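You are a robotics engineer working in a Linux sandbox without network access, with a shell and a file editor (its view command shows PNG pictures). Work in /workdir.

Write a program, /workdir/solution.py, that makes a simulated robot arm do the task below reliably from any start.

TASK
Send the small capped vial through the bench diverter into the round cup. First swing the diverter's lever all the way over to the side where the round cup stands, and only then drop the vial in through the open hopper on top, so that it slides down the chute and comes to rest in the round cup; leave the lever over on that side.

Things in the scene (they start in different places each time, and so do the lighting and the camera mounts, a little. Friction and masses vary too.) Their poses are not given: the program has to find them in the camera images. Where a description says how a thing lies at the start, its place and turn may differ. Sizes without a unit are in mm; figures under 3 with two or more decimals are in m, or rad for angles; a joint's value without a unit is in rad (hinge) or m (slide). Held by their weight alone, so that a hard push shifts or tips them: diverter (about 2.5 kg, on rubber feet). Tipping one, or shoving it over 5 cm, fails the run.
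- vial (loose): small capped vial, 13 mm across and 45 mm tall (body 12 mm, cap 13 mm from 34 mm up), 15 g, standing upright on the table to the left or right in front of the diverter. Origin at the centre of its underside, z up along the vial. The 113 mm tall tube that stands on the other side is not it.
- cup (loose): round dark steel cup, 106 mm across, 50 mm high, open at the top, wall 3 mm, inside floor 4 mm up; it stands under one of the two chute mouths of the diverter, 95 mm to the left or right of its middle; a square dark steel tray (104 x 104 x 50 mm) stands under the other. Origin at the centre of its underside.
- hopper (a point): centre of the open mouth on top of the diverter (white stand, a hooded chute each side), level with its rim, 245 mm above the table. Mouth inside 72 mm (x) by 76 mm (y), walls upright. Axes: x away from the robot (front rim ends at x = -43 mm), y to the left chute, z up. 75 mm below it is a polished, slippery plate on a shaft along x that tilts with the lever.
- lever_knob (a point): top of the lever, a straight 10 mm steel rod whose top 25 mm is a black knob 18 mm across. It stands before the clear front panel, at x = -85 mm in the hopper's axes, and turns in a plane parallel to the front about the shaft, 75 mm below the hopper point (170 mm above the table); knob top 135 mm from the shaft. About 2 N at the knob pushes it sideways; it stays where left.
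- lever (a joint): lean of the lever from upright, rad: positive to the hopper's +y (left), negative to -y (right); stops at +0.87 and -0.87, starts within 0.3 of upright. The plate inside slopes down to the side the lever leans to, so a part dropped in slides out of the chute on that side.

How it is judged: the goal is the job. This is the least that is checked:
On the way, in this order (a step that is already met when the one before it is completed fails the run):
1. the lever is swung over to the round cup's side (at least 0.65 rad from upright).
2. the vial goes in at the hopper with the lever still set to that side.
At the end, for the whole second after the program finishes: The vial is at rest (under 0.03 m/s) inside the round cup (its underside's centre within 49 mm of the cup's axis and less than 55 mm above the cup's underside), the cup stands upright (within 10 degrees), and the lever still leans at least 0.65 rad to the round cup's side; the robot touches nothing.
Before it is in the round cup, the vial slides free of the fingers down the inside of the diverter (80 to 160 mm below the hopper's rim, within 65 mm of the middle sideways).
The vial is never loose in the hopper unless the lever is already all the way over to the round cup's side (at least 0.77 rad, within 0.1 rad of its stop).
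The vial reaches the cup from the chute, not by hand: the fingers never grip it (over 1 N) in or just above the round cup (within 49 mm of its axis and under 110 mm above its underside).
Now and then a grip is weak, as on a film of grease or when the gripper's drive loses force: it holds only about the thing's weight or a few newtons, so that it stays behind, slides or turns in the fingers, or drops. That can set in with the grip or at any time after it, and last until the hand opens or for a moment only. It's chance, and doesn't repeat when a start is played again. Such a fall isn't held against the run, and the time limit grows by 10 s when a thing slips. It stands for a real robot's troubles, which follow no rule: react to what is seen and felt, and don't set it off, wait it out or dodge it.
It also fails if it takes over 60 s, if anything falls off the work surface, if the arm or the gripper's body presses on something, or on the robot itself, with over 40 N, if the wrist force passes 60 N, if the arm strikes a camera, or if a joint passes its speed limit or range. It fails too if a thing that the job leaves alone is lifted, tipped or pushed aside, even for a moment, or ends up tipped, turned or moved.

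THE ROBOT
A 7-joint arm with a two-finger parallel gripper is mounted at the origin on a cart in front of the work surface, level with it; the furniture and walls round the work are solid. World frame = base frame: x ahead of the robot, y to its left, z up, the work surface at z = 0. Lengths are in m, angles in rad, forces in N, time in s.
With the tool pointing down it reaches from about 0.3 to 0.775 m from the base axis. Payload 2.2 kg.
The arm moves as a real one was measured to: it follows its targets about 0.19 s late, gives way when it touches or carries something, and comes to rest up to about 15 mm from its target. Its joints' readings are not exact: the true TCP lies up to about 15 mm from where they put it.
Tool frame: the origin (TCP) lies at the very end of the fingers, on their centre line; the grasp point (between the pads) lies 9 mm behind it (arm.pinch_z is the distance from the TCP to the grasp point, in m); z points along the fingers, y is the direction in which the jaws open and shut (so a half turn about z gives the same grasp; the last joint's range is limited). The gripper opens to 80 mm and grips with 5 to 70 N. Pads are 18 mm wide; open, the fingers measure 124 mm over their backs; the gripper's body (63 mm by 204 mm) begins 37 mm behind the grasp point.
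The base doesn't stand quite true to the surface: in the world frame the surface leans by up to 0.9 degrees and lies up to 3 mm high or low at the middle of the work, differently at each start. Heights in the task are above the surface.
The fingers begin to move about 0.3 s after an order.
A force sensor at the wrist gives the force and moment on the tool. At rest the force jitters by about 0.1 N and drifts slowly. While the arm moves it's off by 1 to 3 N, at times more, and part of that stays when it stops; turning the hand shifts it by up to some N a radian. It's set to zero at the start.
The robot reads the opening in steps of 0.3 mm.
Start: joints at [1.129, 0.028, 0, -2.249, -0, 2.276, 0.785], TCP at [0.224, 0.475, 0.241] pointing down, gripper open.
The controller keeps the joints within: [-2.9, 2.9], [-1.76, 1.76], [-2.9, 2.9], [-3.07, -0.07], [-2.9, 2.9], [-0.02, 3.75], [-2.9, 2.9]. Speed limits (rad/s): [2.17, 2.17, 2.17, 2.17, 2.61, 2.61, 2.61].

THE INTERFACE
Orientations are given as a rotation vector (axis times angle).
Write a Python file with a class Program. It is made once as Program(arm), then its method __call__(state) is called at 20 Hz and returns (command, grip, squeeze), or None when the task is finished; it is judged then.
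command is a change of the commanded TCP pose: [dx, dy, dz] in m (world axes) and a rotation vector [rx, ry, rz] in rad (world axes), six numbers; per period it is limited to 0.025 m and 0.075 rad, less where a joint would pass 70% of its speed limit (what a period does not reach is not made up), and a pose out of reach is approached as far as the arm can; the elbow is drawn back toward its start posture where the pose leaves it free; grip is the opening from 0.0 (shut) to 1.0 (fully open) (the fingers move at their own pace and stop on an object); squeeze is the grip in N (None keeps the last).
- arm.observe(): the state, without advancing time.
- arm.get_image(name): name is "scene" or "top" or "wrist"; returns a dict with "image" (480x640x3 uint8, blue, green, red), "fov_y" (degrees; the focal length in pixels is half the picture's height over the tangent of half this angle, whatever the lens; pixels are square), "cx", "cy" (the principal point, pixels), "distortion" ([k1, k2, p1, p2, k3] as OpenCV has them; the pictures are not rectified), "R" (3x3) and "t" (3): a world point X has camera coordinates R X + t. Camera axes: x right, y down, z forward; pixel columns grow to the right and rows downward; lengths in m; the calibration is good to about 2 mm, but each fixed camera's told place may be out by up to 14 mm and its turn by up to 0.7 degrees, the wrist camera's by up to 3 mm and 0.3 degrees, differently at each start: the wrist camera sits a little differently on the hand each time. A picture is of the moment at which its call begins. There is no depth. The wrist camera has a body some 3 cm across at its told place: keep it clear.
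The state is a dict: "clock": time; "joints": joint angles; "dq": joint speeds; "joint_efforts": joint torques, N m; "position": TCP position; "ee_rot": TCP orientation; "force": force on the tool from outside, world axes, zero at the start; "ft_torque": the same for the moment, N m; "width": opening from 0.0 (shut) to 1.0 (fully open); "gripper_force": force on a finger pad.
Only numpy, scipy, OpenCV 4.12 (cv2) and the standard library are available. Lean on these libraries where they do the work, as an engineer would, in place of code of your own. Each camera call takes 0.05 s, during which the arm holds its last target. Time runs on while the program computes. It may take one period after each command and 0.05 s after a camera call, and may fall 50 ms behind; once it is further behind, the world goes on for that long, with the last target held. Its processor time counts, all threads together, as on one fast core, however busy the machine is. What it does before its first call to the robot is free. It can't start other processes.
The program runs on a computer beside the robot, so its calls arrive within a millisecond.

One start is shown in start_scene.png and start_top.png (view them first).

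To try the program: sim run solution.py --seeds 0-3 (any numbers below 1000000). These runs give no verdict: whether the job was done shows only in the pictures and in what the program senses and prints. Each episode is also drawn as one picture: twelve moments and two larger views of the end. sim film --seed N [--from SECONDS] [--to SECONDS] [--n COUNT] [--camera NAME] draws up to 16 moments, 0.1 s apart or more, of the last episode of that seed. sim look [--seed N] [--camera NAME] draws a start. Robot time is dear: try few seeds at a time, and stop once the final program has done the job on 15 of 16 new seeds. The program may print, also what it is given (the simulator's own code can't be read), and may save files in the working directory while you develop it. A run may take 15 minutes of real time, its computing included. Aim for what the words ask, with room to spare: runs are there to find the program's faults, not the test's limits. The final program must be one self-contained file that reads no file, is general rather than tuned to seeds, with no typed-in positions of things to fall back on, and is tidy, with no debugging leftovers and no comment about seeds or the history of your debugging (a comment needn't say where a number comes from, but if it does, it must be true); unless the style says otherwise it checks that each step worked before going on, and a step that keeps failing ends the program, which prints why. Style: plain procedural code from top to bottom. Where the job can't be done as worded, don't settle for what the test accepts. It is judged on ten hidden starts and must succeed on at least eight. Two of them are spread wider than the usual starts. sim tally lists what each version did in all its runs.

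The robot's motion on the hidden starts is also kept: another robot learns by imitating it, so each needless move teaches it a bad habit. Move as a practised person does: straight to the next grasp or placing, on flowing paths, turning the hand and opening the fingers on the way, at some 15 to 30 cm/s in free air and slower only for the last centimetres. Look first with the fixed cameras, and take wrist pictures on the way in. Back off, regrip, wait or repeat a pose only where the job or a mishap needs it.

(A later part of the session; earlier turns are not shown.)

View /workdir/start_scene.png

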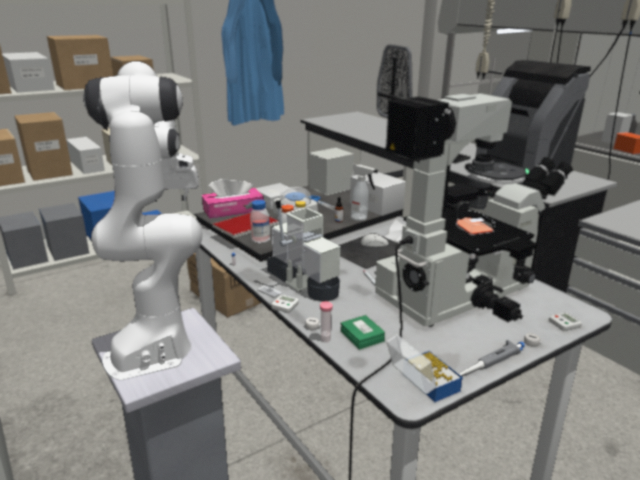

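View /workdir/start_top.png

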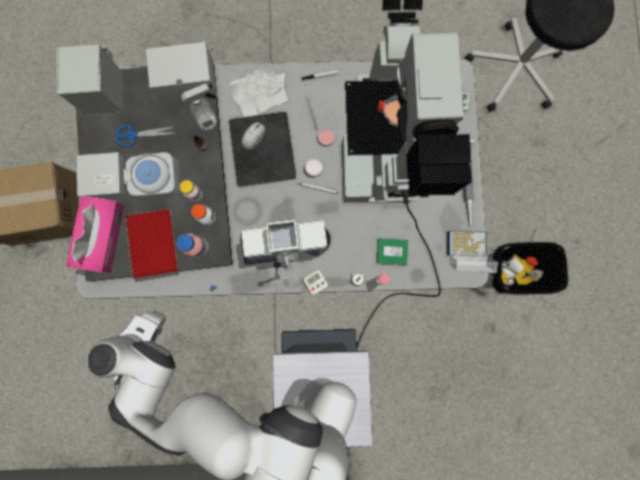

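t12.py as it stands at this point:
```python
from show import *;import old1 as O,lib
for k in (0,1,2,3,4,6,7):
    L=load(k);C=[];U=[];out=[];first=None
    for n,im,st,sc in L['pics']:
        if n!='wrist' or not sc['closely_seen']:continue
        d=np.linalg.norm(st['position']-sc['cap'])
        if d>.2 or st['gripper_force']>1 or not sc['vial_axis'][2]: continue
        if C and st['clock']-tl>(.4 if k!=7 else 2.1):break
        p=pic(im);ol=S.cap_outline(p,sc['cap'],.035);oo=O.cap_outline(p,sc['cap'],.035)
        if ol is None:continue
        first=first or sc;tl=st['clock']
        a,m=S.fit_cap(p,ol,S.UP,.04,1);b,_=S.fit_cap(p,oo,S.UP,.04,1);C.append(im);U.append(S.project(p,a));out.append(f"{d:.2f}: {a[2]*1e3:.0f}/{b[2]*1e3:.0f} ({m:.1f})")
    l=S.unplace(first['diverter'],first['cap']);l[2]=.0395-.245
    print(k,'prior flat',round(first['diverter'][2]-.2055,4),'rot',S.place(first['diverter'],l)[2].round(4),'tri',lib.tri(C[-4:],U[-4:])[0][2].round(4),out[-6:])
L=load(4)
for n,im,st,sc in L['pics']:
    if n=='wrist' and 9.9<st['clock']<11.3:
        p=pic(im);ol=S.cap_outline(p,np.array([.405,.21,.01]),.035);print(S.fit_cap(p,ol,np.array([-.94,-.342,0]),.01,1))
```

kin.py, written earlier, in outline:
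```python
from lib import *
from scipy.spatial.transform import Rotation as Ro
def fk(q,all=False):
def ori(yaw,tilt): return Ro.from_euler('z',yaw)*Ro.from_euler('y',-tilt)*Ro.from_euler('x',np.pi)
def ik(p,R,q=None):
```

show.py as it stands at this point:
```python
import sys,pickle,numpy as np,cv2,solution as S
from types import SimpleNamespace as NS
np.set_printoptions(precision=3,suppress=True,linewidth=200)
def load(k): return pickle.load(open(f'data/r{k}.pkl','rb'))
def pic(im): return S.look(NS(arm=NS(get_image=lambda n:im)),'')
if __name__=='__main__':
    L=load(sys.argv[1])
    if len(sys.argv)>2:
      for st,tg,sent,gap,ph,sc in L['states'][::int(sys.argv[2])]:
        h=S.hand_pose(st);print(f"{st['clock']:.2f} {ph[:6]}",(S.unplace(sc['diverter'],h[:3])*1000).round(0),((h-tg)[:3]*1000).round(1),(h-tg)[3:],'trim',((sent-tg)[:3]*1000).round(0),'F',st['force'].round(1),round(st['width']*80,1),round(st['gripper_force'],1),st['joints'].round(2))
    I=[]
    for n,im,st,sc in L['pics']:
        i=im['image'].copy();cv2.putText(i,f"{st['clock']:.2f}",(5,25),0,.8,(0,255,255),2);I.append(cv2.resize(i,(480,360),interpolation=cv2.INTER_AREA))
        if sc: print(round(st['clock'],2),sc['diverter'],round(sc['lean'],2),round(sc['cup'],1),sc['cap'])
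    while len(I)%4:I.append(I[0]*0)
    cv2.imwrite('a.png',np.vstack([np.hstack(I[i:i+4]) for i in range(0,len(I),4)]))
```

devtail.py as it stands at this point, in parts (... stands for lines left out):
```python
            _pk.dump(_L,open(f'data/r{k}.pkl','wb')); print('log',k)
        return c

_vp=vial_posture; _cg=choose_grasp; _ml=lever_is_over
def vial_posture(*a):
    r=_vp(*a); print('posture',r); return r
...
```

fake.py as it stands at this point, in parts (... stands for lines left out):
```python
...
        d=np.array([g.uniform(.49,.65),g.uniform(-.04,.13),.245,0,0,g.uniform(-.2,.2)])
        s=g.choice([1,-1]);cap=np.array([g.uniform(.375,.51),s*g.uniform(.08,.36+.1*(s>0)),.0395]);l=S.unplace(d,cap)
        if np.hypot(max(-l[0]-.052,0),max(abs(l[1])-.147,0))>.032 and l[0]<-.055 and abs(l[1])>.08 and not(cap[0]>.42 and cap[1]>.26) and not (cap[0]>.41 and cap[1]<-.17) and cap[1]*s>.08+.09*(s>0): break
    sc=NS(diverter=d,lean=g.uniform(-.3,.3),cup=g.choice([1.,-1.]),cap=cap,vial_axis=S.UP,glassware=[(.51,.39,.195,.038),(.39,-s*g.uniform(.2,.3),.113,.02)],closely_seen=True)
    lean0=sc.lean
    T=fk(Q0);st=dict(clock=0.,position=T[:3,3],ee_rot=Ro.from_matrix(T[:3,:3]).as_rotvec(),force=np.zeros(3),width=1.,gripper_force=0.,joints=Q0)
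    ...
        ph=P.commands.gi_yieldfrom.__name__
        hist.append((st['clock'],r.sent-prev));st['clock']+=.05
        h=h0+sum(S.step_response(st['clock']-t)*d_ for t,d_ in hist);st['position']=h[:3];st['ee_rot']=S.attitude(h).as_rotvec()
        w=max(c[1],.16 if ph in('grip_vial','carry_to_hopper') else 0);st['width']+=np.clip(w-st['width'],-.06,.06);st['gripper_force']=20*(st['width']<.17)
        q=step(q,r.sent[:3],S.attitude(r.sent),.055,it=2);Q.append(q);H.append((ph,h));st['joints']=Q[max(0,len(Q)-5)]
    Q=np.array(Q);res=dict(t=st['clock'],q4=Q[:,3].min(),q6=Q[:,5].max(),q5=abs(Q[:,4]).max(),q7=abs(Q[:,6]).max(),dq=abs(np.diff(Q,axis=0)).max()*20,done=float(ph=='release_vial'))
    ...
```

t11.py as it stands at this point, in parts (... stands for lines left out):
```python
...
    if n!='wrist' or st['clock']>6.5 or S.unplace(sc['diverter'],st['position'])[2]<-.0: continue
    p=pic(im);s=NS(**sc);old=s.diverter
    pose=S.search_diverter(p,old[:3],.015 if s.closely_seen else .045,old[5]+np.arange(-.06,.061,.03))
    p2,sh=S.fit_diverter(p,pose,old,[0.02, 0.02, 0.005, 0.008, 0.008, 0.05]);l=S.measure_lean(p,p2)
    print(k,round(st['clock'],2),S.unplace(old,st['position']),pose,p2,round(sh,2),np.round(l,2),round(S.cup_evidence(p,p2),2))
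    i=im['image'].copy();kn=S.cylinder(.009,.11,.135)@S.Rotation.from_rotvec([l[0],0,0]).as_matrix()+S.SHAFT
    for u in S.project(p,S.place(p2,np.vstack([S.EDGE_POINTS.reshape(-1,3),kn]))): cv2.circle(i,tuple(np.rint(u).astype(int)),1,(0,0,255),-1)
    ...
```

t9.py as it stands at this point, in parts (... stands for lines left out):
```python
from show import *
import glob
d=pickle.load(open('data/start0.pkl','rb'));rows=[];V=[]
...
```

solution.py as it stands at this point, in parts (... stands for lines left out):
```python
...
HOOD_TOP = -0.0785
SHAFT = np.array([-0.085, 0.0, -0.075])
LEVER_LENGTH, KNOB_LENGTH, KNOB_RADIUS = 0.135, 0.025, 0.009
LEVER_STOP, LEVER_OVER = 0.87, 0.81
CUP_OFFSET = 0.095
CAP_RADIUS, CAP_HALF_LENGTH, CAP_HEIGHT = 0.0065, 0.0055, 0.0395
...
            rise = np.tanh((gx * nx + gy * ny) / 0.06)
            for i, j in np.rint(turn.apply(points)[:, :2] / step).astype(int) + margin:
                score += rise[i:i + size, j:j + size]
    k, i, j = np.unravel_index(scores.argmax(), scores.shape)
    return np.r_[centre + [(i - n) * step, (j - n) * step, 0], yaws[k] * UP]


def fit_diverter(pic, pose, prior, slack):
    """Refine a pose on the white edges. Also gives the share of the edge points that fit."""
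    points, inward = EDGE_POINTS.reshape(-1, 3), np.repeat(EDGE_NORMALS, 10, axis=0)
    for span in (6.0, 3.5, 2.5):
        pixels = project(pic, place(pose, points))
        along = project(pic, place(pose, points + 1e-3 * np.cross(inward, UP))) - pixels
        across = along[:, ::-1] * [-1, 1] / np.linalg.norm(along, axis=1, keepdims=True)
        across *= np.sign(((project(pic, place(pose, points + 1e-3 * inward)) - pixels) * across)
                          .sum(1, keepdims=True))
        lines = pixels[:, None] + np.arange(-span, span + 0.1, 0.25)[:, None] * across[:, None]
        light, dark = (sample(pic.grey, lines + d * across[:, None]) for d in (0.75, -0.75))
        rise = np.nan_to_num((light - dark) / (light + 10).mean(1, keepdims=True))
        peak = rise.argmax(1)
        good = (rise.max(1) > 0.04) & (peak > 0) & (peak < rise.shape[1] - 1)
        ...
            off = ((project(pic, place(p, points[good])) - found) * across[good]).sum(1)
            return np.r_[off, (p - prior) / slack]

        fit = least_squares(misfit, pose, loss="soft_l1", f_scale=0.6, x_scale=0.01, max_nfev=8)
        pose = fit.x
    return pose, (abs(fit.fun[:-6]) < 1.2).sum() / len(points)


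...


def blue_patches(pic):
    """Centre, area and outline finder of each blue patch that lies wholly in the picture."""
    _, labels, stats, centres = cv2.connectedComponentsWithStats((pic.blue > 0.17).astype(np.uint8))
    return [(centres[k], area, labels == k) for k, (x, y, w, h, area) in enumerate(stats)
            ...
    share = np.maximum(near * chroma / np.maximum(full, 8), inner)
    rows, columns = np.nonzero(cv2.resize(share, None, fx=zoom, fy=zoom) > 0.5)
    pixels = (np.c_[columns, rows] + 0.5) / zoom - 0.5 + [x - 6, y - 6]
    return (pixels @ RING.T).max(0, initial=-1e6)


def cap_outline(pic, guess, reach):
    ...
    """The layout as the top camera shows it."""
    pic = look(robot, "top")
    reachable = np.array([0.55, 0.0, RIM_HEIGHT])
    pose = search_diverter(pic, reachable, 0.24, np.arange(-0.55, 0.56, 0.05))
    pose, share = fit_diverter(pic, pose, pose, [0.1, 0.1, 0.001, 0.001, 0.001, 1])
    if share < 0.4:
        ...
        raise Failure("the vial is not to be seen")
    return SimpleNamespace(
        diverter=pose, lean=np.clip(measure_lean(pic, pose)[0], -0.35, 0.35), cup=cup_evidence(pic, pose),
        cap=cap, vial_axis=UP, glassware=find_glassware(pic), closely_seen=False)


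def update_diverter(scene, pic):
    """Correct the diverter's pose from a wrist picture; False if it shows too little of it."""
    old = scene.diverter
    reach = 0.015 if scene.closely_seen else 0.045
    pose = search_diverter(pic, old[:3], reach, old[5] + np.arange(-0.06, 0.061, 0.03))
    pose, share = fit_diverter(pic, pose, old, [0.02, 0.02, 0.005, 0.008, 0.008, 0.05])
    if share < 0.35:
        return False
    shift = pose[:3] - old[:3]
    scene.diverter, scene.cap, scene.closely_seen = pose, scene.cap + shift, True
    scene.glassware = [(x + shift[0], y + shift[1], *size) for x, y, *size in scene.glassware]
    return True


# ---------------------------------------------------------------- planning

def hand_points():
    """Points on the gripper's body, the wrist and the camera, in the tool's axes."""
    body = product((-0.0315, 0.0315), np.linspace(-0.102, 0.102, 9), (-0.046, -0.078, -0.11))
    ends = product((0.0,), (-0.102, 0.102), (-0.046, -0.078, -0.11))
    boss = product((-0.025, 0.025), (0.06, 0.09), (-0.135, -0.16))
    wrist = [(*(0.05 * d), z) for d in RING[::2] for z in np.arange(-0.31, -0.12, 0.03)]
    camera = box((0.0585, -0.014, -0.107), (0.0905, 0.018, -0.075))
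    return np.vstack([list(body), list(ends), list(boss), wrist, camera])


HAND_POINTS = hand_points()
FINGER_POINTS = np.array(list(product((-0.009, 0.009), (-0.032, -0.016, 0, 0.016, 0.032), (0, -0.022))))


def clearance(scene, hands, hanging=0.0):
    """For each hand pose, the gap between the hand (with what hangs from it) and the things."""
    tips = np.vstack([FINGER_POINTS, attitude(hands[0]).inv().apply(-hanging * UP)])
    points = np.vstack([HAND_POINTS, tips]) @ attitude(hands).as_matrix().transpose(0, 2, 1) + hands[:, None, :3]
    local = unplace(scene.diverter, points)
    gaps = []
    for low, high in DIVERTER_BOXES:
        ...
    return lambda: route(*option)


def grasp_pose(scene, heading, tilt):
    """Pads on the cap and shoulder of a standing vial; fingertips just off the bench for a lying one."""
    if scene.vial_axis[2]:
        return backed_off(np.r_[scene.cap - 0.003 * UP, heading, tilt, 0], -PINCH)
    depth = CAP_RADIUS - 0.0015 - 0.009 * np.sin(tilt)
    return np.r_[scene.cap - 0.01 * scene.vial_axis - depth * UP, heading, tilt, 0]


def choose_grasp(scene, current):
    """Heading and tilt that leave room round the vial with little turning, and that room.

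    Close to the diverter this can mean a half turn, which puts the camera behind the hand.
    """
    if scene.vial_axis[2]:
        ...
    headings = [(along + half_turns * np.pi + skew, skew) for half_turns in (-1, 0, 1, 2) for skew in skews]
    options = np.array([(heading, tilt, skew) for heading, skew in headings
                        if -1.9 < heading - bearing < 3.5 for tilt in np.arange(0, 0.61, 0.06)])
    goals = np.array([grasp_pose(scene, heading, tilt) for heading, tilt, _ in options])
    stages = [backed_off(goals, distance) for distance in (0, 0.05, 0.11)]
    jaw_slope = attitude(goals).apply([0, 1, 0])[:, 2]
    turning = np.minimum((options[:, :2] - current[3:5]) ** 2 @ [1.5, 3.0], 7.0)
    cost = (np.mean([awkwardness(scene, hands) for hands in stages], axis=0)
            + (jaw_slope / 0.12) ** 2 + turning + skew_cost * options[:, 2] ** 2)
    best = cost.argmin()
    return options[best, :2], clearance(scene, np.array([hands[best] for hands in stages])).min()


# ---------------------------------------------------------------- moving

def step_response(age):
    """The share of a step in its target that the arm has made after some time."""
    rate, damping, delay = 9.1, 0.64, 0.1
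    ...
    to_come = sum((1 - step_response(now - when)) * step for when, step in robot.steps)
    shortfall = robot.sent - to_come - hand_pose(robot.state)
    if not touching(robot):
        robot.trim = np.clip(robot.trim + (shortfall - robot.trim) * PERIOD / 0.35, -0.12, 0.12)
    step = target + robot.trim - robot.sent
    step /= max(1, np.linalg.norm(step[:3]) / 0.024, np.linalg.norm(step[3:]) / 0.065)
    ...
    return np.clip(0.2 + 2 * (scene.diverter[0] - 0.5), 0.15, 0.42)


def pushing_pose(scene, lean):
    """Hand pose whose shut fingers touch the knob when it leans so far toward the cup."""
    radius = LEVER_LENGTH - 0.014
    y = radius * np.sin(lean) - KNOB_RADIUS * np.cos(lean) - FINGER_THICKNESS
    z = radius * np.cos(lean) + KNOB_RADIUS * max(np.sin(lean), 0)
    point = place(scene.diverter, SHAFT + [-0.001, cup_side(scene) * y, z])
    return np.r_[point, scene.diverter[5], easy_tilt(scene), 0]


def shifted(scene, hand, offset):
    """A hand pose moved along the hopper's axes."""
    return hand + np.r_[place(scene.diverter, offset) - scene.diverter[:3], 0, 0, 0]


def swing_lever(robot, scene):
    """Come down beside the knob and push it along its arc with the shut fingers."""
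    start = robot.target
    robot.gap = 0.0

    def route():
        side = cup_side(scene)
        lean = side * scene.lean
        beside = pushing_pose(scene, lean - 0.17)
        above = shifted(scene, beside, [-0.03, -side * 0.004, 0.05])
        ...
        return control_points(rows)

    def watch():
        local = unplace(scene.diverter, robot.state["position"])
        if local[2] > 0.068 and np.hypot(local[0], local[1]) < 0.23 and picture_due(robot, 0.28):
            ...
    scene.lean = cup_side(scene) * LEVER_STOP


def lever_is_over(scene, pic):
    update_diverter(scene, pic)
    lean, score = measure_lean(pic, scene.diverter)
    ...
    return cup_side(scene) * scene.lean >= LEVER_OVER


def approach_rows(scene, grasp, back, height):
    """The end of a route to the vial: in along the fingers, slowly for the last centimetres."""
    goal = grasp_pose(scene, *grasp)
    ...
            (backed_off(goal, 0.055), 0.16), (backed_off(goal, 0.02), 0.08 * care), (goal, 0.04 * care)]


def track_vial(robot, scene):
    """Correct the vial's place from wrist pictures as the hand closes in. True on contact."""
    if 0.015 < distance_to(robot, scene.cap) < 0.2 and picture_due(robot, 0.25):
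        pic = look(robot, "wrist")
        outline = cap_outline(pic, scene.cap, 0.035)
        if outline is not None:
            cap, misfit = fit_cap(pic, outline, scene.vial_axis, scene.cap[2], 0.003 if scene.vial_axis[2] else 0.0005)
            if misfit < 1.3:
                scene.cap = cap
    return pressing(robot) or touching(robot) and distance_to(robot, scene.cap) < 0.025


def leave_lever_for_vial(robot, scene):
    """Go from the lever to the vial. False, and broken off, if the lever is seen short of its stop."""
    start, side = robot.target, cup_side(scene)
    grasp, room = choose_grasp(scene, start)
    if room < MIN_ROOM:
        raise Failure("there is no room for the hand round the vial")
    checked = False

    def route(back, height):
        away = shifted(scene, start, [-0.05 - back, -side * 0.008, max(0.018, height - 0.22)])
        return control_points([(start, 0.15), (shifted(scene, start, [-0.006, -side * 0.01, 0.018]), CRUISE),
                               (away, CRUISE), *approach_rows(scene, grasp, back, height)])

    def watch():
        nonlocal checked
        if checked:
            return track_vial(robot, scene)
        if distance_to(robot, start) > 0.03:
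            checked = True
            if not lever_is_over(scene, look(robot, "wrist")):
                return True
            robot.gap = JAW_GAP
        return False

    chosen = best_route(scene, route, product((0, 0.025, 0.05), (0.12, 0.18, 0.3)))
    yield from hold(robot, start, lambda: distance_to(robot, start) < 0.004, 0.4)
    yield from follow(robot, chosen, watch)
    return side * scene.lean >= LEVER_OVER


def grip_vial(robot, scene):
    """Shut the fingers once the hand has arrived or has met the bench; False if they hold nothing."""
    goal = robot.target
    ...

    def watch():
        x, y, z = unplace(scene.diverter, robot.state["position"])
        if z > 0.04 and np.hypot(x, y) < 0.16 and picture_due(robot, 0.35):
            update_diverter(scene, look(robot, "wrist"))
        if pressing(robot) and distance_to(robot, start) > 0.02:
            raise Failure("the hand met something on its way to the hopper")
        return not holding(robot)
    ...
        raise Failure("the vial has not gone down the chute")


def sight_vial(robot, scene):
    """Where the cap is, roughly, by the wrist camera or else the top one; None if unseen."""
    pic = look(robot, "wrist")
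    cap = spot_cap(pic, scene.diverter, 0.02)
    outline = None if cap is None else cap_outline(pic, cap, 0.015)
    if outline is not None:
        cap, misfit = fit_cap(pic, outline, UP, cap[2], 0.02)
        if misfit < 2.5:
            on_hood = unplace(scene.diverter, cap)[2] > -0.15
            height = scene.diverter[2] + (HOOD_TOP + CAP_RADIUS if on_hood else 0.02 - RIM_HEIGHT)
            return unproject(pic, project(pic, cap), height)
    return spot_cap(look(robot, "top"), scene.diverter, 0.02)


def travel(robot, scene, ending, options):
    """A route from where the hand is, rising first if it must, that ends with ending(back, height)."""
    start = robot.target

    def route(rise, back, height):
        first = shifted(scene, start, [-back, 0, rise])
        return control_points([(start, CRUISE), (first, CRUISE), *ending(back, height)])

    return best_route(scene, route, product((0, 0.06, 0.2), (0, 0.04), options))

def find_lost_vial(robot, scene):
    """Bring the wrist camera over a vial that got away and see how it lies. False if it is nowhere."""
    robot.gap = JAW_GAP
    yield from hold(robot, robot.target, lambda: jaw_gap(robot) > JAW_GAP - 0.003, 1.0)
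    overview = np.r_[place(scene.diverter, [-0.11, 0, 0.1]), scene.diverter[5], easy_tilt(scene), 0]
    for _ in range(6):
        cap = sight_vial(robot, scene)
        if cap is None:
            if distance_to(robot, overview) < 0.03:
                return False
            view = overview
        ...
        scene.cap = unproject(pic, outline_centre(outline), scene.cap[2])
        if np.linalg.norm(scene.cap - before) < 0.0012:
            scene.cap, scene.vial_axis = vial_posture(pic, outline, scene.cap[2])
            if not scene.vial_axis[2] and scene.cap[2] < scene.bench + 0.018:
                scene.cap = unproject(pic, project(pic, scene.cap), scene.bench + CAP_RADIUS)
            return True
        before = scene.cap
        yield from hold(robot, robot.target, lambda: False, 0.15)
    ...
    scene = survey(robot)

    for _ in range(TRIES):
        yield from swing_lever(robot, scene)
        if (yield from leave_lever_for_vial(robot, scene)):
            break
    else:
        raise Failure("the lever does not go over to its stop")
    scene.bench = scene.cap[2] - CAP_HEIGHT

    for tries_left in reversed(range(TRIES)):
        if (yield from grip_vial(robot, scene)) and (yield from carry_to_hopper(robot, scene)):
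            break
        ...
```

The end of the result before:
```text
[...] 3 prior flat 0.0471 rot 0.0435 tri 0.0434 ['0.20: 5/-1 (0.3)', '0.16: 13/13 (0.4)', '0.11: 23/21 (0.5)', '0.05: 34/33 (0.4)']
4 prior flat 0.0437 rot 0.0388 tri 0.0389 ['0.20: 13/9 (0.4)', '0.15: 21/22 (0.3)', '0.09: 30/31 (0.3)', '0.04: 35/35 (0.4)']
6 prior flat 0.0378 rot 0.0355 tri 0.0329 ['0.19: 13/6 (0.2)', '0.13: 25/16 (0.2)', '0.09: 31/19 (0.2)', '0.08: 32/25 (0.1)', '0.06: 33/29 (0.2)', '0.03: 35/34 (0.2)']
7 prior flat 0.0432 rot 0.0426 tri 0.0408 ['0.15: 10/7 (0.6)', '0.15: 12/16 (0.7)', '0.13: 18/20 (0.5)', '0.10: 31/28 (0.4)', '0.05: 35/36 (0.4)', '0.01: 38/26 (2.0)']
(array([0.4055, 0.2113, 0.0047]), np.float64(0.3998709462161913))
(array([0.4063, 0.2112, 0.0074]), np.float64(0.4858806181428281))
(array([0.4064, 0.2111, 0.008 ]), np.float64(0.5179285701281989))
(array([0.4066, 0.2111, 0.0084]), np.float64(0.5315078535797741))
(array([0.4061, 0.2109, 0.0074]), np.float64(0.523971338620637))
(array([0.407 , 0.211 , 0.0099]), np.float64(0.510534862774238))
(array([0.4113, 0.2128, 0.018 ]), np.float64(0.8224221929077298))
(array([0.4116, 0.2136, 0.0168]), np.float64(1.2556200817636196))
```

```bash
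cd /workdir; python3 - <<'E'
s=open('solution.py').read()
def rep(a,b,new):
    global s
    i=s.index(a);j=s.index(b,i) if b else len(s);s=s[:i]+new+s[j:]
def sub(a,b):
    global s
    assert a in s,a; s=s.replace(a,b)
sub("    return (pixels @ RING.T).max(0, initial=-1e6)\n","    return (pixels @ RING.T).max(0, initial=0.0 if False else -1e6) + EDGE_LOSS\n".replace("0.0 if False else ",""))
sub("RING = np","EDGE_LOSS = 0.45  # pixels by which the cap's edge is found too far in\nRING = np")
sub('"""Centre, area and outline finder of each','"""Centre, area and mask of each')

# diverter fit
sub('''    k, i, j = np.unravel_index(scores.argmax(), scores.shape)
    return np.r_[centre + [(i - n) * step, (j - n) * step, 0], yaws[k] * UP]
''','''    k, i, j = np.unravel_index(scores.argmax(), scores.shape)
    return np.r_[centre + [(i - n) * step, (j - n) * step, 0], yaws[k] * UP], scores.max()
''')
sub('''    for span in (6.0, 3.5, 2.5):
''','''    scale = pic.focal / np.linalg.norm(pic.eye - pose[:3])
    for span in np.maximum(np.array([0.006, 0.004, 0.003, 0.002]) * scale, 2.5):
''')
sub('''        light, dark = (sample(pic.grey, lines + d * across[:, None]) for d in (0.75, -0.75))
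''','''        light, dark = (sample(pic.grey, lines + d * scale * across[:, None]) for d in (0.0012, -0.0012))
''')
sub("f_scale=0.6, x_scale=0.01, max_nfev=8","f_scale=0.6, x_scale=0.01, max_nfev=6")
sub("(abs(fit.fun[:-6]) < 1.2).sum()","(abs(fit.fun[:-6]) < max(1.2, 0.001 * scale)).sum()")
sub("    pose = search_diverter(pic, reachable,","    pose, _ = search_diverter(pic, reachable,")
rep("def update_diverter","# ------",'''def update_diverter(scene, pic):
    """Correct the diverter's pose, and with it the other things, from a wrist picture.

    False if the picture shows too little of it.
    """
    old = scene.diverter
    reach = 0.018 if scene.closely_seen else 0.045
    pose, _ = max((search_diverter(pic, old[:3] + rise * UP, reach, old[5] + np.array([-0.035, 0, 0.035]))
                   for rise in (-0.007, 0, 0.007)), key=lambda found: found[1])
    pose, share = fit_diverter(pic, pose, old, [0.02, 0.02, 0.005, 0.008, 0.008, 0.05])
    if share < 0.4:
        return False
    scene.cap = place(pose, unplace(old, scene.cap))
    scene.glassware = [(*place(pose, unplace(old, np.array(column[:3])))[:2], *column[2:]) for column in scene.glassware]
    scene.diverter, scene.closely_seen = pose, True
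    return True


def resting_height(scene, point, axis):
    """Height of the cap's centre when the vial stands or lies on the bench under a point."""
    x, y, _ = unplace(scene.diverter, point)
    return place(scene.diverter, [x, y, (CAP_HEIGHT if axis[2] else CAP_RADIUS) - RIM_HEIGHT])[2]


''')
sub("cap=cap, vial_axis=UP,","cap=cap, vial_axis=UP, on_bench=True,")

# wrist hub
rep("def clearance","    local = unplace",'''def hub_points(hands):
    """Points on the arm's last link but two, which lies behind the wrist and bulges to its left."""
    hub = np.array([(0.052 * c - 0.088, y, 0.052 * s + 0.219) for c, s in RING[::2] for y in np.linspace(-0.056, 0.13, 8)])
    angles = np.c_[np.arctan2(hands[:, 1], hands[:, 0]), -hands[:, 4]]
    return hub @ Rotation.from_euler("ZY", angles).as_matrix().transpose(0, 2, 1) + hands[:, None, :3]


def clearance(scene, hands, hanging=0.0):
    """For each hand pose, the gap between the hand (with what hangs from it) and the things."""
    tips = np.vstack([FINGER_POINTS, attitude(hands[0]).inv().apply(-hanging * UP)])
    points = np.vstack([HAND_POINTS, tips]) @ attitude(hands).as_matrix().transpose(0, 2, 1) + hands[:, None, :3]
    points = np.concatenate([points, hub_points(hands)], axis=1)
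''')
sub('''    goals = np.array([grasp_pose(scene, heading, tilt) for heading, tilt, _ in options])
''','''    goals = grasp_pose(scene, options[:, 0], options[:, 1])
''')
rep("def grasp_pose","def choose_grasp",'''def grasp_pose(scene, heading, tilt):
    """Pads on the cap and shoulder of a standing vial; fingertips just off the bench for a lying one."""
    hand = np.stack(np.broadcast_arrays(*scene.cap, heading, tilt, 0.0), -1)
    if scene.vial_axis[2]:
        hand[..., 2] -= 0.003
        return backed_off(hand, -PINCH)
    hand[..., :3] -= 0.01 * scene.vial_axis
    hand[..., 2] -= CAP_RADIUS - 0.002 - 0.009 * np.sin(tilt)
    return hand


''')
rep("    stages = [","# -----",'''    jaw_slope = attitude(goals).apply([0, 1, 0])[:, 2]
    turning = np.minimum((options[:, :2] - current[3:5]) ** 2 @ [1.5, 3.0], 7.0)
    cost = (jaw_slope / 0.12) ** 2 + turning + skew_cost * options[:, 2] ** 2 + awkwardness(scene, goals) / 2
    shortlist = np.argsort(cost)[:60]
    way_in = np.array([backed_off(goals[shortlist], distance) for distance in (0.04, 0.08)])
    cost = cost[shortlist] + sum(awkwardness(scene, hands) for hands in way_in) / 4
    best = shortlist[cost.argmin()]
    return options[best, :2], clearance(scene, np.vstack([goals[best], way_in[0, cost.argmin()]])).min()


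''')
sub("PERIOD / 0.35","PERIOD / 0.25")

# lever
rep("def pushing_pose","def shifted",'''def pushing_pose(scene, lean):
    """Hand pose whose shut fingers touch the knob when it leans so far toward the cup."""
    radius = LEVER_LENGTH - 0.01 - 0.006 * max(lean, 0)
    y = radius * np.sin(lean) - KNOB_RADIUS * np.cos(lean) - FINGER_THICKNESS
    z = radius * np.cos(lean) + KNOB_RADIUS * max(np.sin(lean), 0)
    point = place(scene.diverter, SHAFT + [0.001, cup_side(scene) * y, z])
    return np.r_[point, scene.diverter[5], easy_tilt(scene), 0]


def pushed_lean(robot, scene):
    """The lean toward the cup of a knob that touches the fingers where they are now."""
    _, y, z = unplace(scene.diverter, robot.state["position"]) - SHAFT
    y = cup_side(scene) * y + FINGER_THICKNESS
    return np.arctan2(y, z) + KNOB_RADIUS / np.hypot(y, z)


def viewing_pose(scene):
    """A pose from which the wrist camera sees the diverter, its lever and the bench before it."""
    return np.r_[place(scene.diverter, [-0.12, 0, 0.1]), scene.diverter[5], easy_tilt(scene), 0]


''')
rep("def swing_lever","def approach_rows",'''def study_diverter(robot, scene):
    """Correct the diverter's pose, the cup's side and the lever's lean from a wrist picture."""
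    pic = look(robot, "wrist")
    if update_diverter(scene, pic):
        if not scene.committed:
            scene.cup += 2 * cup_evidence(pic, scene.diverter)
        lean, score = measure_lean(pic, scene.diverter)
        if score > 1.3:
            scene.lean = lean


def swing_lever(robot, scene):
    """Come down beside the knob and push it along its arc with the shut fingers.

    True if a fingertip still feels the knob at the stop.
    """
    start = robot.target
    robot.gap = 0.0
    pad_forces = []

    def route():
        lean = min(cup_side(scene) * scene.lean, 0.65)
        beside = pushing_pose(scene, lean - 0.18)
        above = shifted(scene, beside, [-0.012, -cup_side(scene) * 0.004, 0.055])
        way_in = above + 0.4 * (start - above)
        way_in[2] = max(above[2] + 0.02, start[2])
        arc = [(pushing_pose(scene, a), 0.11 if a < 0.7 else 0.06) for a in np.linspace(lean, LEVER_STOP - 0.08, 7)]
        return control_points([(start, CRUISE), (way_in, CRUISE), (above, 0.14), (beside, 0.09), *arc,
                               (pushing_pose(scene, LEVER_STOP + 0.04), 0.025)])

    def at_stop():
        usual = np.median(pad_forces) if len(pad_forces) > 3 else 1.0
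        return pushed_lean(robot, scene) > LEVER_OVER and robot.state["gripper_force"] > 1.25 * usual + 0.08

    def watch():
        x, y, z = unplace(scene.diverter, robot.state["position"])
        if z > 0.075 and np.hypot(x, y) < 0.21 and picture_due(robot, 0.25):
            study_diverter(robot, scene)
        if robot.state["gripper_force"] > 0.2 and z < 0.06:
            scene.committed = True
            pad_forces.append(robot.state["gripper_force"])
        if pressing(robot) and not at_stop():
            raise Failure("the hand met something hard on its way to the lever's stop")
        return z < 0.04 and at_stop()

    yield from follow(robot, route, watch)
    yield from hold(robot, robot.target, lambda: at_stop() or distance_to(robot, robot.target) < 0.002, 0.4)
    over = pushed_lean(robot, scene) > LEVER_OVER and robot.state["gripper_force"] > 0.2
    robot.target = np.r_[robot.state["position"], robot.target[3:]]
    return over


def inspect_lever(robot, scene):
    """Back away and look at the lever; True if it is over after all."""
    start, view = robot.target, viewing_pose(scene)
    yield from move(robot, [start, shifted(scene, start, [-0.02, 0, 0.07]), view])
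    yield from hold(robot, view, lambda: distance_to(robot, view) < 0.003, 0.6)
    study_diverter(robot, scene)
    return cup_side(scene) * scene.lean > LEVER_OVER


''')
sub("closely_seen=False)","closely_seen=False, committed=False)")
rep("def track_vial","def grip_vial",'''def track_vial(robot, scene):
    """Correct the vial's place from wrist pictures as the hand closes in. True on contact."""
    distance = distance_to(robot, scene.cap)
    if 0.018 < distance < 0.18 and picture_due(robot, 0.25 if distance > 0.06 else 0.15):
        pic = look(robot, "wrist")
        outline = cap_outline(pic, scene.cap, 0.035)
        if outline is not None:
            height = resting_height(scene, scene.cap, scene.vial_axis) if scene.on_bench else scene.cap[2]
            cap, misfit = fit_cap(pic, outline, scene.vial_axis, height, 0.002)
            if misfit < 1.3:
                scene.cap = cap
    return pressing(robot) or touching(robot) and distance < 0.025


def leave_lever_for_vial(robot, scene):
    """Lift off the knob and bring the fingers round the vial, opening them on the way."""
    start, side = robot.target, cup_side(scene)
    lifted = shifted(scene, start, [-0.006, -side * 0.01, 0.018])
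    yield from drive(robot, start)
    grasp, room = choose_grasp(scene, start)
    if room < MIN_ROOM:
        raise Failure("there is no room for the hand round the vial")

    def route(back, height):
        away = shifted(scene, start, [-0.05 - back, -side * 0.008, max(0.018, height - 0.22)])
        return control_points([(start, 0.15), (lifted, CRUISE), (away, CRUISE),
                               *approach_rows(scene, grasp, back, height)])

    def watch():
        if distance_to(robot, start) > 0.02:
            robot.gap = JAW_GAP
        return track_vial(robot, scene)

    yield from follow(robot, best_route(scene, route, product((0, 0.025, 0.05), (0.12, 0.18, 0.3))), watch)


''')
sub('''        if z > 0.04 and np.hypot(x, y) < 0.16 and picture_due(robot, 0.35):
            update_diverter(scene, look(robot, "wrist"))
''','''        if z > 0.04 and np.hypot(x, y) < 0.14 and picture_due(robot, 0.35):
            pic = look(robot, "wrist")
            if update_diverter(scene, pic):
                lean, score = measure_lean(pic, scene.diverter)
                if score > 1.7 and cup_side(scene) * lean < 0.6:
                    raise Failure("the lever is no longer over on the cup's side")
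''')
rep("def sight_vial","def travel",'''def sight_vial(robot, scene):
    """Where the cap is, roughly, by the wrist camera or else the top one; None if unseen."""
    pic = look(robot, "wrist")
    bench = scene.diverter[2] - RIM_HEIGHT
    sightings = []
    for _, _, mask in blue_patches(pic):
        outline = patch_outline(pic, mask)
        cap, misfit = fit_cap(pic, outline, UP, bench + 0.02, 0.05)
        misfit *= np.linalg.norm(cap - pic.eye) / pic.focal
        x, y, z = unplace(scene.diverter, cap)
        on_hood = abs(x) < 0.06 and abs(y) < 0.15 and abs(z - HOOD_TOP) < 0.05
        labels = any(np.hypot(cap[0] - gx, cap[1] - gy) < radius for gx, gy, _, radius in scene.glassware)
        if misfit < 0.0012 and not labels and (on_hood or abs(cap[2] - bench - 0.02) < 0.06):
            height = scene.diverter[2] + HOOD_TOP + CAP_RADIUS if on_hood else bench + 0.02
            sightings.append((misfit, unproject(pic, outline_centre(outline), height)))
    if sightings:
        return min(sightings, key=lambda sighting: sighting[0])[1]
    return spot_cap(look(robot, "top"), scene.diverter, 0.02)


''')
sub('''    robot.gap = JAW_GAP
    yield from hold(robot, robot.target, lambda: jaw_gap(robot) > JAW_GAP - 0.003, 1.0)
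    overview = np.r_[place(scene.diverter, [-0.11, 0, 0.1]), scene.diverter[5], easy_tilt(scene), 0]
''','''    robot.gap = JAW_GAP
    start = robot.target
    yield from hold(robot, start, lambda: jaw_gap(robot) > JAW_GAP - 0.006, 1.0)
    if np.linalg.norm(start[:3] - scene.cap) < 0.05:
        yield from move(robot, [backed_off(start, distance) for distance in (0, 0.03, 0.06)])
        yield from hold(robot, robot.target, lambda: distance_to(robot, robot.target) < 0.005, 0.5)
    overview = viewing_pose(scene)
''')
sub('''            if not scene.vial_axis[2] and scene.cap[2] < scene.bench + 0.018:
                scene.cap = unproject(pic, project(pic, scene.cap), scene.bench + CAP_RADIUS)
''','''            height = resting_height(scene, scene.cap, scene.vial_axis)
            scene.on_bench = scene.cap[2] < height + 0.018
            if scene.on_bench:
                scene.cap = unproject(pic, project(pic, scene.cap), height)
''')
rep('''        yield from swing_lever(robot, scene)
        if (yield''',"    for tries_left",'''        if (yield from swing_lever(robot, scene)) or (yield from inspect_lever(robot, scene)):
            break
    else:
        raise Failure("the lever does not go over to its stop")
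    scene.lean = cup_side(scene) * LEVER_STOP

    yield from leave_lever_for_vial(robot, scene)
''')
sub("LEVER_STOP, LEVER_OVER = 0.87, 0.81","LEVER_STOP, LEVER_OVER = 0.87, 0.8")
open('solution.py','w').write(s)
d=open('devtail.py').read();d=d[:d.index('def lever_is_over')].replace('; _ml=lever_is_over','')
d+='''
_sw=swing_lever
def swing_lever(r,s):
    o=yield from _sw(r,s); print('lever',o,round(pushed_lean(r,s),3),round(r.state['gripper_force'],2),'cup',round(s.cup,1)); return o
'''
open('devtail.py','w').write(d)
f=open('fake.py').read().replace("closely_seen=True","closely_seen=True,committed=False,on_bench=True").replace("st['gripper_force']=20*(st['width']<.17)","st['gripper_force']=.8*(st['width']<.17)")
f=f.replace("    gr=[x","""    hub=np.array([(.05*c,y,.05*s_) for c,s_ in S.RING for y in np.linspace(-.05,.125,12)]);m=1
    for (n,h),q in zip(H,Q):
        if n in('swing_lever',):continue
        T5=fk(q,True)[1][4];l=S.unplace(d,hub@T5[:3,:3].T+T5[:3,3])-S.SHAFT;rod=np.array([0,np.sin(sc.lean),np.cos(sc.lean)])
        m=min(m,np.linalg.norm(l-np.clip(l@rod,0,.13)[:,None]*rod,axis=1).min()-.009)
    res['hub']=m*1e3
    gr=[x""").replace("done=1,","done=1,hub=1,")
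open('fake.py','w').write(f)
E
export OMP_NUM_THREADS=1 OPENBLAS_NUM_THREADS=1; python3 t12.py; python3 -c "
from kin import *
print(fk(np.array([0,.3,0,-2.5,0,2.8,.785]),True)[1][4])"
sed -i 's/^    pose=S.search_diverter.*/    t0=time.time();ok=S.update_diverter(s,p);pose=round(time.time()-t0,3)/; s/^    p2,sh=S.fit_diverter(p,pose,old/    p2,sh=S.fit_diverter(p,s.diverter,old/; s/^from show import \*/from show import *;import time/; s/,pose,p2,round/,ok,pose,s.diverter,round/; s/st\[.clock.\]>6.5/st["clock"]>L["end"]/' t11.py; python3 t11.py 0 2 3 5 6 7; python3 t9.py | head -12; python3 fake.py 200
```

```text
0 prior flat 0.0449 rot 0.0407 tri 0.0434 ['0.19: 37/20 (0.2)', '0.16: 41/30 (0.1)', '0.12: 39/30 (0.2)', '0.07: 41/36 (0.2)', '0.02: 41/39 (0.1)']
1 prior flat 0.0442 rot 0.039 tri 0.0384 ['0.20: 33/7 (0.4)', '0.15: 33/22 (0.3)', '0.10: 38/31 (0.2)', '0.05: 40/35 (0.3)']
2 prior flat 0.0439 rot 0.0466 tri 0.0439 ['0.19: 41/25 (0.2)', '0.14: 41/36 (0.2)', '0.10: 45/39 (0.1)', '0.07: 43/40 (0.2)', '0.03: 45/42 (0.2)']
3 prior flat 0.0471 rot 0.0435 tri 0.0434 ['0.20: 26/-1 (0.3)', '0.16: 28/13 (0.4)', '0.11: 33/21 (0.5)', '0.05: 40/33 (0.4)']
4 prior flat 0.0437 rot 0.0388 tri 0.0388 ['0.20: 31/9 (0.4)', '0.15: 34/22 (0.3)', '0.09: 38/31 (0.3)', '0.04: 40/35 (0.4)']
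6 prior flat 0.0378 rot 0.0355 tri 0.0329 ['0.19: 29/6 (0.2)', '0.13: 35/16 (0.2)', '0.09: 38/19 (0.2)', '0.08: 38/25 (0.1)', '0.06: 37/29 (0.2)', '0.03: 37/34 (0.2)']
7 prior flat 0.0432 rot 0.0426 tri 0.0407 ['0.15: 22/7 (0.6)', '0.15: 24/16 (0.7)', '0.13: 28/20 (0.5)', '0.10: 37/28 (0.4)', '0.05: 38/36 (0.4)', '0.01: 39/26 (2.0)']
(array([0.4078, 0.2116, 0.0125]), np.float64(0.38934143965242796))
(array([0.4086, 0.2116, 0.0149]), np.float64(0.47407354051881007))
(array([0.4088, 0.2116, 0.0151]), np.float64(0.5045743995069363))
(array([0.409 , 0.2116, 0.0155]), np.float64(0.5201411972633961))
(array([0.4085, 0.2115, 0.0146]), np.float64(0.5123585556429127))
(array([0.4093, 0.2117, 0.0163]), np.float64(0.4990902276445194))
(array([0.4132, 0.2135, 0.0217]), np.float64(0.811690877383366))
(array([0.4132, 0.2141, 0.019 ]), np.float64(1.2463059862254156))
[[-0.9422 -0.      0.335   0.3786]
 [-0.      1.     -0.     -0.    ]
 [-0.335  -0.     -0.9422  0.2763]
 [ 0.      0.      0.      1.    ]]
0 1.83 [-0.208  0.088  0.092] False 0.097 [ 0.6    0.089  0.245 -0.     0.     0.028] 0.14 [0.86 0.69] 0.15
0 2.13 [-0.177  0.026  0.095] True 0.1 [ 0.605  0.092  0.249 -0.013 -0.022  0.025] 0.63 [-0.29  2.06] 1.07
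0 2.43 [-0.152 -0.035  0.086] True 0.089 [ 0.604  0.093  0.247 -0.009 -0.019  0.029] 0.78 [-0.28  1.96] 1.37
0 5.18 [-0.122  0.072  0.015] True 0.089 [ 0.604  0.097  0.25  -0.014 -0.023  0.032] 0.51 [0.86 1.97] 0.85
0 8.88 [-0.153  0.038  0.05 ] True 0.088 [ 0.604  0.096  0.249 -0.009 -0.021  0.032] 0.78 [0.88 2.13] 1.11
0 9.23 [-0.088  0.014  0.084] True 0.09 [ 0.604  0.094  0.248 -0.009 -0.018  0.03 ] 0.92 [0.87 1.88] 0.81
0 9.58 [-0.023  0.006  0.047] True 0.088 [ 0.603  0.093  0.248 -0.013 -0.019  0.033] 0.8 [0.84 0.65] 0.0
2 1.77 [-0.182  0.123  0.106] False 0.087 [ 0.552  0.059  0.245 -0.     0.    -0.032] 0.04 [0.31 0.6 ] -0.35
2 2.08 [-0.15   0.066  0.101] True 0.093 [ 0.561  0.054  0.252 -0.017  0.001 -0.037] 0.73 [-0.23  2.02] -0.69
2 2.38 [-0.126  0.028  0.079] True 0.076 [ 0.559  0.055  0.251 -0.015  0.003 -0.034] 0.98 [-0.22  1.95] -1.16
2 4.38 [-0.118 -0.069  0.02 ] True 0.084 [ 0.557  0.058  0.249 -0.004  0.005 -0.022] 0.68 [-0.89  1.81] -0.61
2 8.93 [-0.128 -0.086  0.059] True 0.09 [ 0.557  0.057  0.249 -0.01   0.011 -0.03 ] 0.76 [-0.88  1.93] -0.65
2 9.28 [-0.072 -0.037  0.084] True 0.085 [ 0.557  0.055  0.249 -0.014  0.008 -0.034] 0.93 [-0.87  1.67] 0.28
2 9.62 [-0.017 -0.01   0.047] True 0.076 [ 0.557  0.055  0.25  -0.014  0.01  -0.033] 0.78 [-0.85  0.55] 0.0
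2 11.03 [ 0.009 -0.001  0.05 ] True 0.058 [ 0.557  0.054  0.251 -0.013  0.009 -0.034] 0.8 [0.96 0.11] 0.0
3 1.7 [-0.206  0.095  0.105] False 0.067 [ 0.587  0.087  0.245 -0.     0.    -0.044] 0.13 [0.21 0.8 ] -0.33
3 2.0 [-0.17   0.037  0.104] True 0.064 [ 0.601  0.09   0.252 -0.026 -0.006 -0.048] 0.71 [0.11 1.32] 0.65
3 2.3 [-0.145 -0.016  0.089] True 0.049 [ 0.6    0.091  0.25  -0.022 -0.005 -0.044] 0.96 [0.11 1.4 ] 0.55
3 4.5 [-0.117  0.073  0.019] True 0.043 [ 0.599  0.095  0.252 -0.027 -0.005 -0.041] 0.52 [0.87 1.4 ] 0.49
3 8.25 [-0.152  0.036  0.048] True 0.041 [ 0.599  0.096  0.252 -0.021 -0.004 -0.04 ] 0.79 [0.9  1.76] 0.8
3 8.6 [-0.083  0.013  0.085] True 0.045 [ 0.599  0.092  0.25  -0.023 -0.003 -0.042] 0.95 [0.87 1.31] 0.45
3 8.95 [-0.017  0.004  0.045] True 0.044 [ 0.598  0.092  0.25  -0.025 -0.008 -0.04 ] 0.82 [0.85 0.45] 0.0
3 10.4 [0.013 0.001 0.05 ] True 0.045 [ 0.598  0.092  0.25  -0.024 -0.005 -0.04 ] 0.69 [-0.96  0.  ] 0.0
5 2.02 [-0.156  0.167  0.095] False 0.064 [ 0.52  -0.04   0.244 -0.     0.     0.039] 0.05 [0.38 1.04] 0.55
5 2.33 [-0.135  0.11   0.088] True 0.129 [ 0.526 -0.027  0.248 -0.031 -0.009  0.033] 0.65 [0.23 1.46] -0.92
5 4.97 [-0.117 -0.072  0.02 ] True 0.113 [ 0.519 -0.035  0.246 -0.01   0.001  0.05 ] 0.38 [-0.77  1.09] -0.52
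5 5.62 [-0.144 -0.057  0.074] True 0.106 [ 0.522 -0.025  0.245 -0.023 -0.001  0.043] 0.72 [-0.92  1.87] -1.08
5 5.92 [-0.128 -0.043  0.081] True 0.119 [ 0.522 -0.026  0.243 -0.024  0.002  0.042] 0.79 [-0.91  1.94] -1.11
6 1.6 [-0.186  0.13   0.101] False 0.06 [ 0.56   0.079  0.245 -0.     0.    -0.113] 0.28 [0.13 0.95] -0.7
6 1.9 [-0.146  0.084  0.093] True 0.071 [ 0.562  0.08   0.242  0.011  0.001 -0.106] 0.48 [0.12 1.49] -0.72
6 2.2 [-0.114  0.061  0.069] True 0.064 [ 0.56   0.085  0.243 -0.025  0.003 -0.108] 0.94 [0.11 1.68] -0.71
6 4.4 [-0.098 -0.066  0.041] True 0.063 [ 0.556  0.087  0.243 -0.027  0.007 -0.101] 0.9 [-0.88  1.58] -0.48
6 11.3 [-0.15   0.05   0.062] True 0.055 [ 0.56   0.084  0.246 -0.024  0.018 -0.098] 0.34 [-0.84  1.2 ] -1.07
6 11.65 [-0.099  0.017  0.082] False 0.077 [ 0.556  0.087  0.243 -0.024  0.005 -0.1  ] 0.52 [-0.89  1.16] -1.08
6 12.0 [-0.029 -0.002  0.057] True 0.058 [ 0.555  0.08   0.248  0.003 -0.012 -0.093] 0.6 [0.9  1.11] -0.92
6 13.45 [0.005 0.006 0.045] True 0.061 [ 0.555  0.082  0.244 -0.031 -0.002 -0.101] 0.73 [0.63 1.03] -1.14
7 2.07 [-0.213  0.076  0.101] False 0.059 [ 0.576  0.063  0.245 -0.     0.    -0.137] 0.12 [-0.01  0.92] 0.48
7 2.37 [-0.177  0.017  0.102] True 0.064 [ 0.588  0.075  0.248 -0.029  0.004 -0.145] 0.38 [-0.12  0.94] 0.69
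7 2.67 [-0.148 -0.04   0.094] True 0.055 [ 0.587  0.073  0.245 -0.009 -0.027 -0.158] 0.52 [-0.05  1.19] 0.78
7 5.11 [-0.11   0.074  0.041] True 0.056 [ 0.585  0.08   0.249 -0.017  0.012 -0.137] 0.54 [0.87 0.87] 0.66
7 16.31 [-0.117 -0.     0.103] True 0.054 [ 0.586  0.076  0.245 -0.019  0.003 -0.14 ] 0.97 [0.86 1.22] 0.93
0.008 tops/100.png [-0.084  0.154] [0.533 0.278] [2.242 0.12 ] 0.47 0.78 -0.11 1 1
0.008 tops/212.png [-0.06  -0.166] [ 0.51  -0.152] [-1.942  0.36 ] -0.65 0.62 -0.08 1 1
0.011 tops/192.png [-0.116  0.114] [0.433 0.211] [0.3  0.48] 0.65 0.9 0.3 1 1
0.014 tops/123.png [-0.112  0.146] [0.442 0.274] [0.15 0.12] -0.45 0.99 0.23 1 1
0.015 tops/129.png [-0.118  0.11 ] [0.43  0.221] [0.15 0.42] -0.94 0.89 -0.03 1 1
0.016 tops/124.png [-0.086  0.138] [0.496 0.232] [3.142 0.42 ] 0.75 0.77 0.07 1 1
0.017 tops/179.png [-0.09   0.106] [0.497 0.229] [2.842 0.3  ] -0.64 0.76 0.1 1 1
0.018 tops/174.png [-0.078  0.19 ] [0.424 0.236] [-0.3  0. ] -0.32 0.85 0.26 1 1
0.018 tops/218.png [-0.096  0.168] [0.461 0.245] [0.15 0.18] -0.54 0.82 0.01 1 1
0.018 tops/188.png [-0.128 -0.082] [ 0.45  -0.083] [-0.15  0.42] -0.65 0.89 0.17 1 1
0.018 tops/213.png [-0.12  0.12] [0.48  0.195] [0.3  0.48] 0.23 0.82 -0.06 1 1
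0.019 tops/133.png [-0.054  0.21 ] [0.493 0.223] [-0.45  0.06] -0.56 0.72 0.26 1 1
t [10.   10.55 11.45 13.   15.75]
     161 15.75 [ 0.5121  0.0635 -0.0229] [0.427  0.2229] [-0.0887  0.1574] 1.0 [3.1416 0.36  ]
     96 15.2 [0.5151 0.0549 0.0646] [ 0.4362 -0.0833] [-0.0877 -0.1328] -1.0 [3.2916 0.36  ]
     107 15.0 [0.5739 0.0011 0.0888] [ 0.4942 -0.1106] [-0.0893 -0.1041] -1.0 [3.1416 0.48  ]
q4 [-3.01 -2.95 -2.67 -2.56 -2.48]
     29 -3.01 [0.498  0.0461 0.0077] [ 0.3924 -0.0858] [-0.1066 -0.1311] 1.0 [-0.3  0.3]
     25 -3.01 [ 0.5157 -0.0399 -0.1134] [ 0.3753 -0.1341] [-0.1289 -0.1094] 1.0 [-0.15  0.3 ]
     73 -3.01 [ 0.5688  0.0116 -0.0926] [ 0.4047 -0.089 ] [-0.1541 -0.1153] -1.0 [-0.15  0.3 ]
q6 [2.63 2.79 2.91 3.51 3.6 ]
     47 3.6 [ 0.6087  0.0881 -0.0139] [0.5055 0.2019] [-0.1047  0.1123] 1.0 [0.3  0.54]
     107 3.59 [0.5739 0.0011 0.0888] [ 0.4942 -0.1106] [-0.0893 -0.1041] -1.0 [3.1416 0.48  ]
     157 3.59 [ 0.5321  0.1065 -0.0424] [0.4197 0.423 ] [-0.1258  0.3115] 1.0 [0.5999 0.6   ]
q7 [0.78 0.85 1.12 1.83 2.88]
     107 2.88 [0.5739 0.0011 0.0888] [ 0.4942 -0.1106] [-0.0893 -0.1041] -1.0 [3.1416 0.48  ]
     96 2.79 [0.5151 0.0549 0.0646] [ 0.4362 -0.0833] [-0.0877 -0.1328] -1.0 [3.2916 0.36  ]
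     190 2.72 [ 0.5883 -0.0197  0.0979] [ 0.5092 -0.1417] [-0.0907 -0.1136] 1.0 [3.1416 0.48  ]
q5 [0.08 0.12 0.19 0.26 0.56]
     96 0.56 [0.5151 0.0549 0.0646] [ 0.4362 -0.0833] [-0.0877 -0.1328] -1.0 [3.2916 0.36  ]
     107 0.49 [0.5739 0.0011 0.0888] [ 0.4942 -0.1106] [-0.0893 -0.1041] -1.0 [3.1416 0.48  ]
     190 0.41 [ 0.5883 -0.0197  0.0979] [ 0.5092 -0.1417] [-0.0907 -0.1136] 1.0 [3.1416 0.48  ]
dq [0.68 0.73 0.86 1.94 6.62]
     107 6.62 [0.5739 0.0011 0.0888] [ 0.4942 -0.1106] [-0.0893 -0.1041] -1.0 [3.1416 0.48  ]
     25 5.52 [ 0.5157 -0.0399 -0.1134] [ 0.3753 -0.1341] [-0.1289 -0.1094] 1.0 [-0.15  0.3 ]
     96 5.0 [0.5151 0.0549 0.0646] [ 0.4362 -0.0833] [-0.0877 -0.1328] -1.0 [3.2916 0.36  ]
done [1. 1. 1. 1. 1.]
     0 1.0 [ 0.5766  0.011  -0.0309] [ 0.3788 -0.1148] [-0.1938 -0.1318] -1.0 [-0.  0.]
     1 1.0 [0.6224 0.0296 0.0198] [ 0.3787 -0.291 ] [-0.25   -0.3157] -1.0 [0. 0.]
     2 1.0 [0.6023 0.0376 0.1591] [0.4877 0.2263] [-0.0832  0.2045] -1.0 [-0.15  0.06]
hub [  2.28  31.23 120.52 160.11 171.84]
     6 2.28 [ 0.5232  0.1045 -0.027 ] [ 0.4597 -0.1142] [-0.0576 -0.2204] -1.0 [0.3  0.24]
     88 4.2 [0.523  0.0795 0.0754] [ 0.4644 -0.1142] [-0.073  -0.1888] -1.0 [0.3  0.24]
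     24 4.34 [ 0.5556  0.1203 -0.1876] [ 0.4563 -0.0915] [-0.0581 -0.2266] -1.0 [0.3  0.12]
swing_lever [25.23 26.6  33.37 37.98 39.74]
     46 25.23 [ 0.5068  0.0263 -0.0696] [ 0.409 -0.316] [-0.0738 -0.3483] 1.0 [-0.15  0.06]
     103 25.74 [0.6084 0.0346 0.1839] [ 0.3901 -0.1509] [-0.2486 -0.1425] 1.0 [0.15 0.  ]
     62 25.86 [0.5722 0.1086 0.1307] [0.4068 0.3943] [-0.1267  0.3048] 1.0 [0.7499 0.54  ]
leave_lever_for_vial [ 8.72 14.43 24.03 25.6  27.4 ]
     29 8.72 [0.498  0.0461 0.0077] [ 0.3924 -0.0858] [-0.1066 -0.1311] 1.0 [-0.3  0.3]
     101 10.49 [0.641  0.0211 0.1139] [0.4147 0.4306] [-0.1782  0.4326] -1.0 [0.6  0.54]
     47 11.49 [ 0.6087  0.0881 -0.0139] [0.5055 0.2019] [-0.1047  0.1123] 1.0 [0.3  0.54]
carry_to_hopper [-1.64 13.1  27.65 36.18 39.52]
     56 -1.64 [0.5871 0.0211 0.0356] [ 0.4102 -0.0886] [-0.1806 -0.1033] -1.0 [-0.15  0.  ]
     141 2.39 [ 0.5546 -0.0261  0.126 ] [ 0.4037 -0.1508] [-0.1654 -0.1047] -1.0 [0. 0.]
     101 7.22 [0.641  0.0211 0.1139] [0.4147 0.4306] [-0.1782  0.4326] -1.0 [0.6  0.54]
```

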